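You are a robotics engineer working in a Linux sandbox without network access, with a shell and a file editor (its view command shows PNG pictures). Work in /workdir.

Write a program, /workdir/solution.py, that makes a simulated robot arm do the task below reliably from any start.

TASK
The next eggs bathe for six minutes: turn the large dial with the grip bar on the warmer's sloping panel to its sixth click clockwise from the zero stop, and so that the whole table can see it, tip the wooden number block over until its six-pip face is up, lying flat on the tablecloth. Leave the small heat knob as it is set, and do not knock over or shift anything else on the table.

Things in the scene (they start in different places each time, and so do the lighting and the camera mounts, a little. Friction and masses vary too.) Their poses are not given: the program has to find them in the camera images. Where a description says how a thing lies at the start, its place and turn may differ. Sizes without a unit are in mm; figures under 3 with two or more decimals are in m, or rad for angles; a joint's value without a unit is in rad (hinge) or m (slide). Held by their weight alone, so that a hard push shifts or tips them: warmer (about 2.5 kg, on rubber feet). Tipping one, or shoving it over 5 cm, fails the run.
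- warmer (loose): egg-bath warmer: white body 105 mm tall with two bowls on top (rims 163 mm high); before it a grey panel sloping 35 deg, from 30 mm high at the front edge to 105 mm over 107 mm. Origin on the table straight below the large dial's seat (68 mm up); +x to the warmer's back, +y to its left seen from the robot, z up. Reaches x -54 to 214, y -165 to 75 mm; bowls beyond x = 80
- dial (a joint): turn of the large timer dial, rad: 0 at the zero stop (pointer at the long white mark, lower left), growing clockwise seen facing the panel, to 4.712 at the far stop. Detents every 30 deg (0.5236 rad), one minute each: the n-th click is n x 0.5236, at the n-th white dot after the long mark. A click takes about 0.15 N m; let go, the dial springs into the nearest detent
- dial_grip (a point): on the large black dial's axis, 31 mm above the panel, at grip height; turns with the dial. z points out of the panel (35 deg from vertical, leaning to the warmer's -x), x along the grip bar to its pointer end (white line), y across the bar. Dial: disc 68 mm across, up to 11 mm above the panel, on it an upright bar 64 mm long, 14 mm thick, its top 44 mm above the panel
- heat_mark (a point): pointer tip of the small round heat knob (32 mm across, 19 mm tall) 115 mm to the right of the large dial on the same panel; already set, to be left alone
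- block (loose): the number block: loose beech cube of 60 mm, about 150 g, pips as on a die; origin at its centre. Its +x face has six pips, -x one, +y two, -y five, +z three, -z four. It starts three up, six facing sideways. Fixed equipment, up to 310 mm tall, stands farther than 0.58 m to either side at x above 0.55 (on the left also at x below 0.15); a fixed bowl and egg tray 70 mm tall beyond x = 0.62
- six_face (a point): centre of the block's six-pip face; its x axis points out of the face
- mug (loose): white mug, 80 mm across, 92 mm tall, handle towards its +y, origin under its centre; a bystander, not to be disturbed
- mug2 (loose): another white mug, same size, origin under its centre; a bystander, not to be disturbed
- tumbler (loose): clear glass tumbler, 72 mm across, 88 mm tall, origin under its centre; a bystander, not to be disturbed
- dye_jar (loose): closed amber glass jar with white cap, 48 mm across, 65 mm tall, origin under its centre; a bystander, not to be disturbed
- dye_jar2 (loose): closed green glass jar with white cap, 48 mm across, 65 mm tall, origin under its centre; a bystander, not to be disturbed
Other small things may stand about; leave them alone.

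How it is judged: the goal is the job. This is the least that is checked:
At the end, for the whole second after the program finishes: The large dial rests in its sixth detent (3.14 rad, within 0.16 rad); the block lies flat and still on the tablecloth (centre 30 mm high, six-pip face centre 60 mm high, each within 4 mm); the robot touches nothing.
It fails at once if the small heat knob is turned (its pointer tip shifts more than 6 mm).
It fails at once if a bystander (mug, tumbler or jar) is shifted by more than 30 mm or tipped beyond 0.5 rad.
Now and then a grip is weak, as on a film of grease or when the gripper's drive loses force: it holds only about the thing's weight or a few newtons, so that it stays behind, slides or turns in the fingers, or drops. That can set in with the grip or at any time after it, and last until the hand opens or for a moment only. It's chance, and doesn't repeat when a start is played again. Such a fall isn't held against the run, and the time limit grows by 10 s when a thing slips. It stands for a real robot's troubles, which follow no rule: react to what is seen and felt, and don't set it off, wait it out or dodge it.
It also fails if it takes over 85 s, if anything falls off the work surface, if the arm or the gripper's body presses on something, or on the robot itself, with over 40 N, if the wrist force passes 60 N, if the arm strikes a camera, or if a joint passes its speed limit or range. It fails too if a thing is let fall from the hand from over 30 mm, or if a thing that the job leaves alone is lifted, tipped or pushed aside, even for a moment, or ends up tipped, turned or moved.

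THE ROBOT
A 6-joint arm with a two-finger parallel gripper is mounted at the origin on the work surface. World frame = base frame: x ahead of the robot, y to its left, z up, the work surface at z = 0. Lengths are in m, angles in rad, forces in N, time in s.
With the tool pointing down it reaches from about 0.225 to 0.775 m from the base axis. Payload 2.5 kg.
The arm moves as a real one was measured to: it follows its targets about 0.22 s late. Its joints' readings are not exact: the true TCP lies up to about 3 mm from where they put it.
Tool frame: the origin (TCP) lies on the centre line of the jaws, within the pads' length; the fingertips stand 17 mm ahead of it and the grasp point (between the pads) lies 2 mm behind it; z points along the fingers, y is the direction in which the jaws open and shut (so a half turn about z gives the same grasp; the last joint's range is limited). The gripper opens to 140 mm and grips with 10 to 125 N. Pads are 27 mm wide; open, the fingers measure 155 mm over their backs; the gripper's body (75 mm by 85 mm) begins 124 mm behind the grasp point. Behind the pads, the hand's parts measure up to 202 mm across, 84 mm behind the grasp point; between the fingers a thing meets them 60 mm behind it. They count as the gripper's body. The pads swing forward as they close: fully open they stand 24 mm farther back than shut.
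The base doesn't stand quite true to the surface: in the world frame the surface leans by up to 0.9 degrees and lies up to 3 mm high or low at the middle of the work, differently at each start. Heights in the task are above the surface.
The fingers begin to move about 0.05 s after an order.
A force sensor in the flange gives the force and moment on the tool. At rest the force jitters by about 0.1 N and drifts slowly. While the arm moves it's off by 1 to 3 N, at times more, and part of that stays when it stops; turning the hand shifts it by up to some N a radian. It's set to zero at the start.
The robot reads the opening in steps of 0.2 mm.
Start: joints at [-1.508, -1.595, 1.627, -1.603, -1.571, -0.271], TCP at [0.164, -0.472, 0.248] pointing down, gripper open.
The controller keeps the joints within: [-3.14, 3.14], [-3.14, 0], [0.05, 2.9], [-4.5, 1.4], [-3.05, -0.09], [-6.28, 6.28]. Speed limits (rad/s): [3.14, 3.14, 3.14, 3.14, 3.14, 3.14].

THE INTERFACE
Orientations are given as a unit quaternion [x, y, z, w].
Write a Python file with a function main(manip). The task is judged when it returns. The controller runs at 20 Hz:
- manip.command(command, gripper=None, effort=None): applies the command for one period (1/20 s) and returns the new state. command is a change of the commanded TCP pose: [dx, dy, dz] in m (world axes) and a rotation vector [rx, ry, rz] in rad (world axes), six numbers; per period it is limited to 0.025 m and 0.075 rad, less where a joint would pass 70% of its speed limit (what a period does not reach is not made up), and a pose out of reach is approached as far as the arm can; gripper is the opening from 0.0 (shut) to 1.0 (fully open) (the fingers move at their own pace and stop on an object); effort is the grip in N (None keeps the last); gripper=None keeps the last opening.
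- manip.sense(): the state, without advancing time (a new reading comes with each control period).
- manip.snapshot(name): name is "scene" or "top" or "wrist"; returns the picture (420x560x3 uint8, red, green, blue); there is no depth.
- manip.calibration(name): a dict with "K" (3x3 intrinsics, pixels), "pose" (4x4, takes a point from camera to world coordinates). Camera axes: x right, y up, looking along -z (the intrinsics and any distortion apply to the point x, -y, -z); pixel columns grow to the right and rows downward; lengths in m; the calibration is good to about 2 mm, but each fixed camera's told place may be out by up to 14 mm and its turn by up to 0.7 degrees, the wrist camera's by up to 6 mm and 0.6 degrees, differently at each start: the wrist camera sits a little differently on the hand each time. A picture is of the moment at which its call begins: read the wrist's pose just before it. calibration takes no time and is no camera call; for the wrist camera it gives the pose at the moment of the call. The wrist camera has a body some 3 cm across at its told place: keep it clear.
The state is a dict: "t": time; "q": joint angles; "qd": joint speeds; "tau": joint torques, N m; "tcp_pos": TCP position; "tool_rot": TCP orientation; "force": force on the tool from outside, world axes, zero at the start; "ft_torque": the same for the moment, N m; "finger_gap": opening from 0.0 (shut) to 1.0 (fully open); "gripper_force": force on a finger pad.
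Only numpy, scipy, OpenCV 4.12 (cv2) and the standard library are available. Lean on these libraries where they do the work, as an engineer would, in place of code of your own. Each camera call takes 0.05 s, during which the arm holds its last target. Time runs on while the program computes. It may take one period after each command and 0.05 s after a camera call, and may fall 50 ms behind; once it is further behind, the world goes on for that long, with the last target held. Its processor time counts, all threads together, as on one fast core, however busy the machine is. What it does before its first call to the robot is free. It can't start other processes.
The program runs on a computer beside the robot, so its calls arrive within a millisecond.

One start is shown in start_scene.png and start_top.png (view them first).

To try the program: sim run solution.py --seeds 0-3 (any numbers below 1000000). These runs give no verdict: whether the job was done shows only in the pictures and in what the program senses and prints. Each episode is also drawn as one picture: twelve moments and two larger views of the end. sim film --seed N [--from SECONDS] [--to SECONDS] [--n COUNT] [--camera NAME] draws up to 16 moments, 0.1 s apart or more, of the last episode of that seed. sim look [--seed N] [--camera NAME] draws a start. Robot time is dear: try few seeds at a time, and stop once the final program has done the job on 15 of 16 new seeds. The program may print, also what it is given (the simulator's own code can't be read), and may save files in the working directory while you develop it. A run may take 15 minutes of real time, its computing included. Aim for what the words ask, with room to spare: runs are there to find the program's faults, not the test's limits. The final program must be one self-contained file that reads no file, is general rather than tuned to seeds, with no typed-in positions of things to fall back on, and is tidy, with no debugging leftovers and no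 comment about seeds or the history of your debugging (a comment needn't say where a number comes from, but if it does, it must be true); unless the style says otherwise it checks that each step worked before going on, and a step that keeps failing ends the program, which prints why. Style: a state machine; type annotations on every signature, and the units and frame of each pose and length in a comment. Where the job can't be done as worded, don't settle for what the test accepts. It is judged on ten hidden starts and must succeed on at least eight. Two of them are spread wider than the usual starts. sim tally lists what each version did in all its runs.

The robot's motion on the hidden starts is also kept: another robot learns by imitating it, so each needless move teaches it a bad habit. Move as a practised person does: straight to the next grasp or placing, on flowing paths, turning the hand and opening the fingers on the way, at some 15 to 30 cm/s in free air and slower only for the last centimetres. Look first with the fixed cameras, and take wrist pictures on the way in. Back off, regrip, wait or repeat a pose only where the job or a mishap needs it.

View /workdir/start_scene.png

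View /workdir/start_top.png

```bash
cd /workdir; ls -la; sim --help; sim run --help; sim look --help; sim film --help; nproc; python3 -V
```

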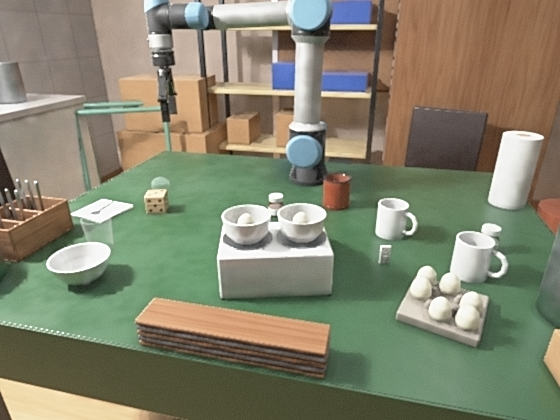

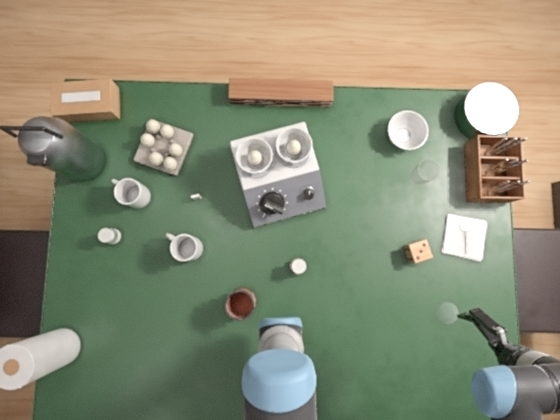

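```text
total 628
drwxr-xr-x  3 agent agent   4096 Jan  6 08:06 .
drwxr-xr-x 23 root  root    4096 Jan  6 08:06 ..
drwxr-xr-x  2 agent agent   4096 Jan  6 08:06 pics
-rw-r--r--  1 agent agent 341504 Jan  1  1970 start_scene.png
-rw-r--r--  1 agent agent 284813 Jan  1  1970 start_top.png
usage: sim [-h] {run,look,film,tally} ...

positional arguments:
  {run,look,film,tally}

options:
  -h, --help            show this help message and exit
usage: sim run [-h] [--seeds SEEDS] [--film] program

positional arguments:
  program

options:
  -h, --help     show this help message and exit
  --seeds SEEDS
  --film
usage: sim look [-h] [--seed SEED] [--camera CAMERA]

options:
  -h, --help       show this help message and exit
  --seed SEED
  --camera CAMERA
usage: sim film [-h] [--seed SEED] [--from START] [--to STOP] [--n N]
                [--camera CAMERA]

options:
  -h, --help       show this help message and exit
  --seed SEED
  --from START
  --to STOP
  --n N
  --camera CAMERA
4
Python 3.13.15
```

```bash
cd /workdir; for s in 0 1 2 3 4 5 6 7; do sim look --seed $s --camera top; done; sim look --seed 0 --camera wrist; sim look --seed 0; ls pics; python3 -c "import cv2,scipy,numpy;print(cv2.__version__,scipy.__version__,numpy.__version__)"; python3 -c "import matplotlib"
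```

```text
picture: /workdir/pics/look_1.png
picture: /workdir/pics/look_2.png
picture: /workdir/pics/look_3.png
picture: /workdir/pics/look_4.png
picture: /workdir/pics/look_5.png
picture: /workdir/pics/look_6.png
picture: /workdir/pics/look_7.png
picture: /workdir/pics/look_8.png
picture: /workdir/pics/look_9.png
picture: /workdir/pics/look_10.png
look_1.png
look_10.png
look_2.png
look_3.png
look_4.png
look_5.png
look_6.png
look_7.png
look_8.png
look_9.png
4.12.0 1.16.1 2.3.5
Traceback (most recent call last):
  File "<string>", line 1, in <module>
    import matplotlib
ModuleNotFoundError: No module named 'matplotlib'
```

```bash
cd /workdir; python3 -c "
import cv2,numpy as np
im=[cv2.imread(f'pics/look_{i}.png') for i in range(1,11)]
print([i.shape for i in im])
cv2.imwrite('m.png',np.vstack([np.hstack(im[0:3]),np.hstack(im[3:6]),np.hstack(im[6:9])]))"
```

View /workdir/m.png

```text
[(420, 560, 3), (420, 560, 3), (420, 560, 3), (420, 560, 3), (420, 560, 3), (420, 560, 3), (420, 560, 3), (420, 560, 3), (420, 560, 3), (420, 560, 3)]
```

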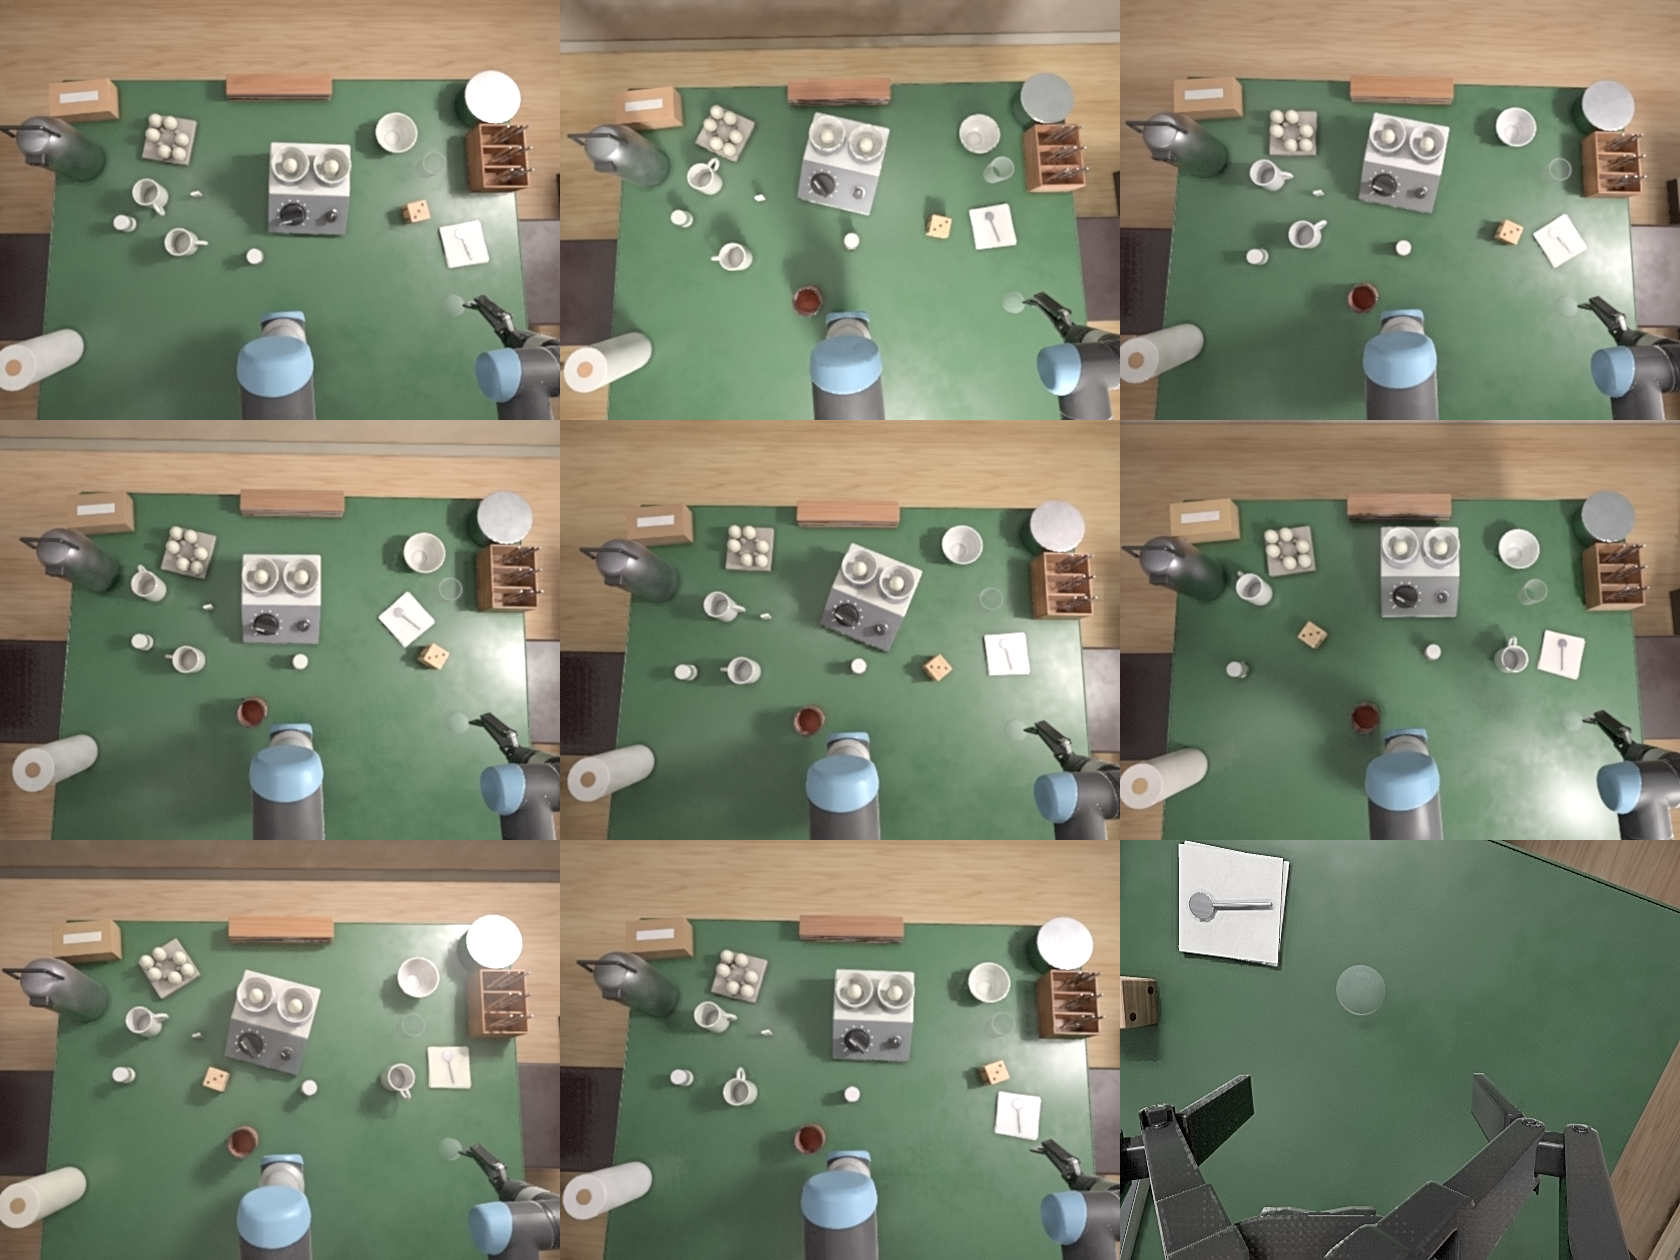

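```bash
cd /workdir; mkdir -p data; cat > probe.py <<'E'
import numpy as np, pickle, hashlib, time
def main(manip):
    d={'s':manip.sense()}
    for n in ('top','scene','wrist'):
        d[n+'_c']=manip.calibration(n); d[n]=manip.snapshot(n)
    np.set_printoptions(precision=4,suppress=True)
    for k in d:
        if k.endswith('_c') or k=='s': print(k,d[k])
    pickle.dump(d,open('/workdir/data/p_%d.pkl'%time.time_ns(),'wb'))
E
sim run probe.py --seeds 0-0; ls data
```

```text
seed 0: ran (1.45 s)
  peaks (forces smoothed over 0.04 s; joint_speed as a share of its limit): {'wrist_N': 0.02, 'joint_speed': 0.0}
  printed:
    s {'t': 0.0, 'q': array([-1.5083, -1.5945,  1.6272, -1.6035, -1.5708, -0.2713]), 'qd': array([ 0.0001, -0.0005, -0.0009,  0.0007, -0.0007,  0.0001]), 'tau': array([ -0.1287, -22.1892, -23.7272,  -2.661 ,  -0.0026,   0.0032]), 'tcp_pos': array([ 0.1638, -0.4724,  0.2482]), 'tool_rot': array([ 0.8148, -0.5798, -0.    ,  0.    ]), 'force': array([0., 0., 0.]), 'ft_torque': array([-0.    , -0.0006,  0.0003]), 'gripper_force': 0.0, 'finger_gap': 0.9997499999999999}
    top_c {'K': array([[378.0563,   0.    , 281.5253],
           [  0.    , 378.0563, 213.4517],
           [  0.    ,   0.    ,   1.    ]]), 'pose': array([[-0.013 ,  0.9918, -0.1271,  0.3459],
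           [-0.9999, -0.0138, -0.0053,  0.0064],
           [-0.007 ,  0.127 ,  0.9919,  1.2197],
           [ 0.    ,  0.    ,  0.    ,  1.    ]])}
    scene_c {'K': array([[392.914 ,   0.    , 282.9574],
           [  0.    , 392.914 , 207.9834],
           [  0.    ,   0.    ,   1.    ]]), 'pose': array([[-0.2323, -0.422 ,  0.8763,  1.4233],
           [ 0.9724, -0.1206,  0.1997,  0.2451],
           [ 0.0214,  0.8985,  0.4384,  0.5617],
           [ 0.    ,  0.    ,  0.    ,  1.    ]])}
    wrist_c {'K': array([[325.1722,   0.    , 276.5298],
           [  0.    , 325.1722, 207.6874],
           [  0.    ,   0.    ,   1.    ]]), 'pose': array([[-0.9447,  0.3214,  0.0652,  0.1637],
           [-0.3279, -0.9249, -0.1926, -0.5442],
           [-0.0016, -0.2033,  0.9791,  0.4549],
           [ 0.    ,  0.    ,  0.    ,  1.    ]])}
1 run
p_1799222865268419189.pkl
```

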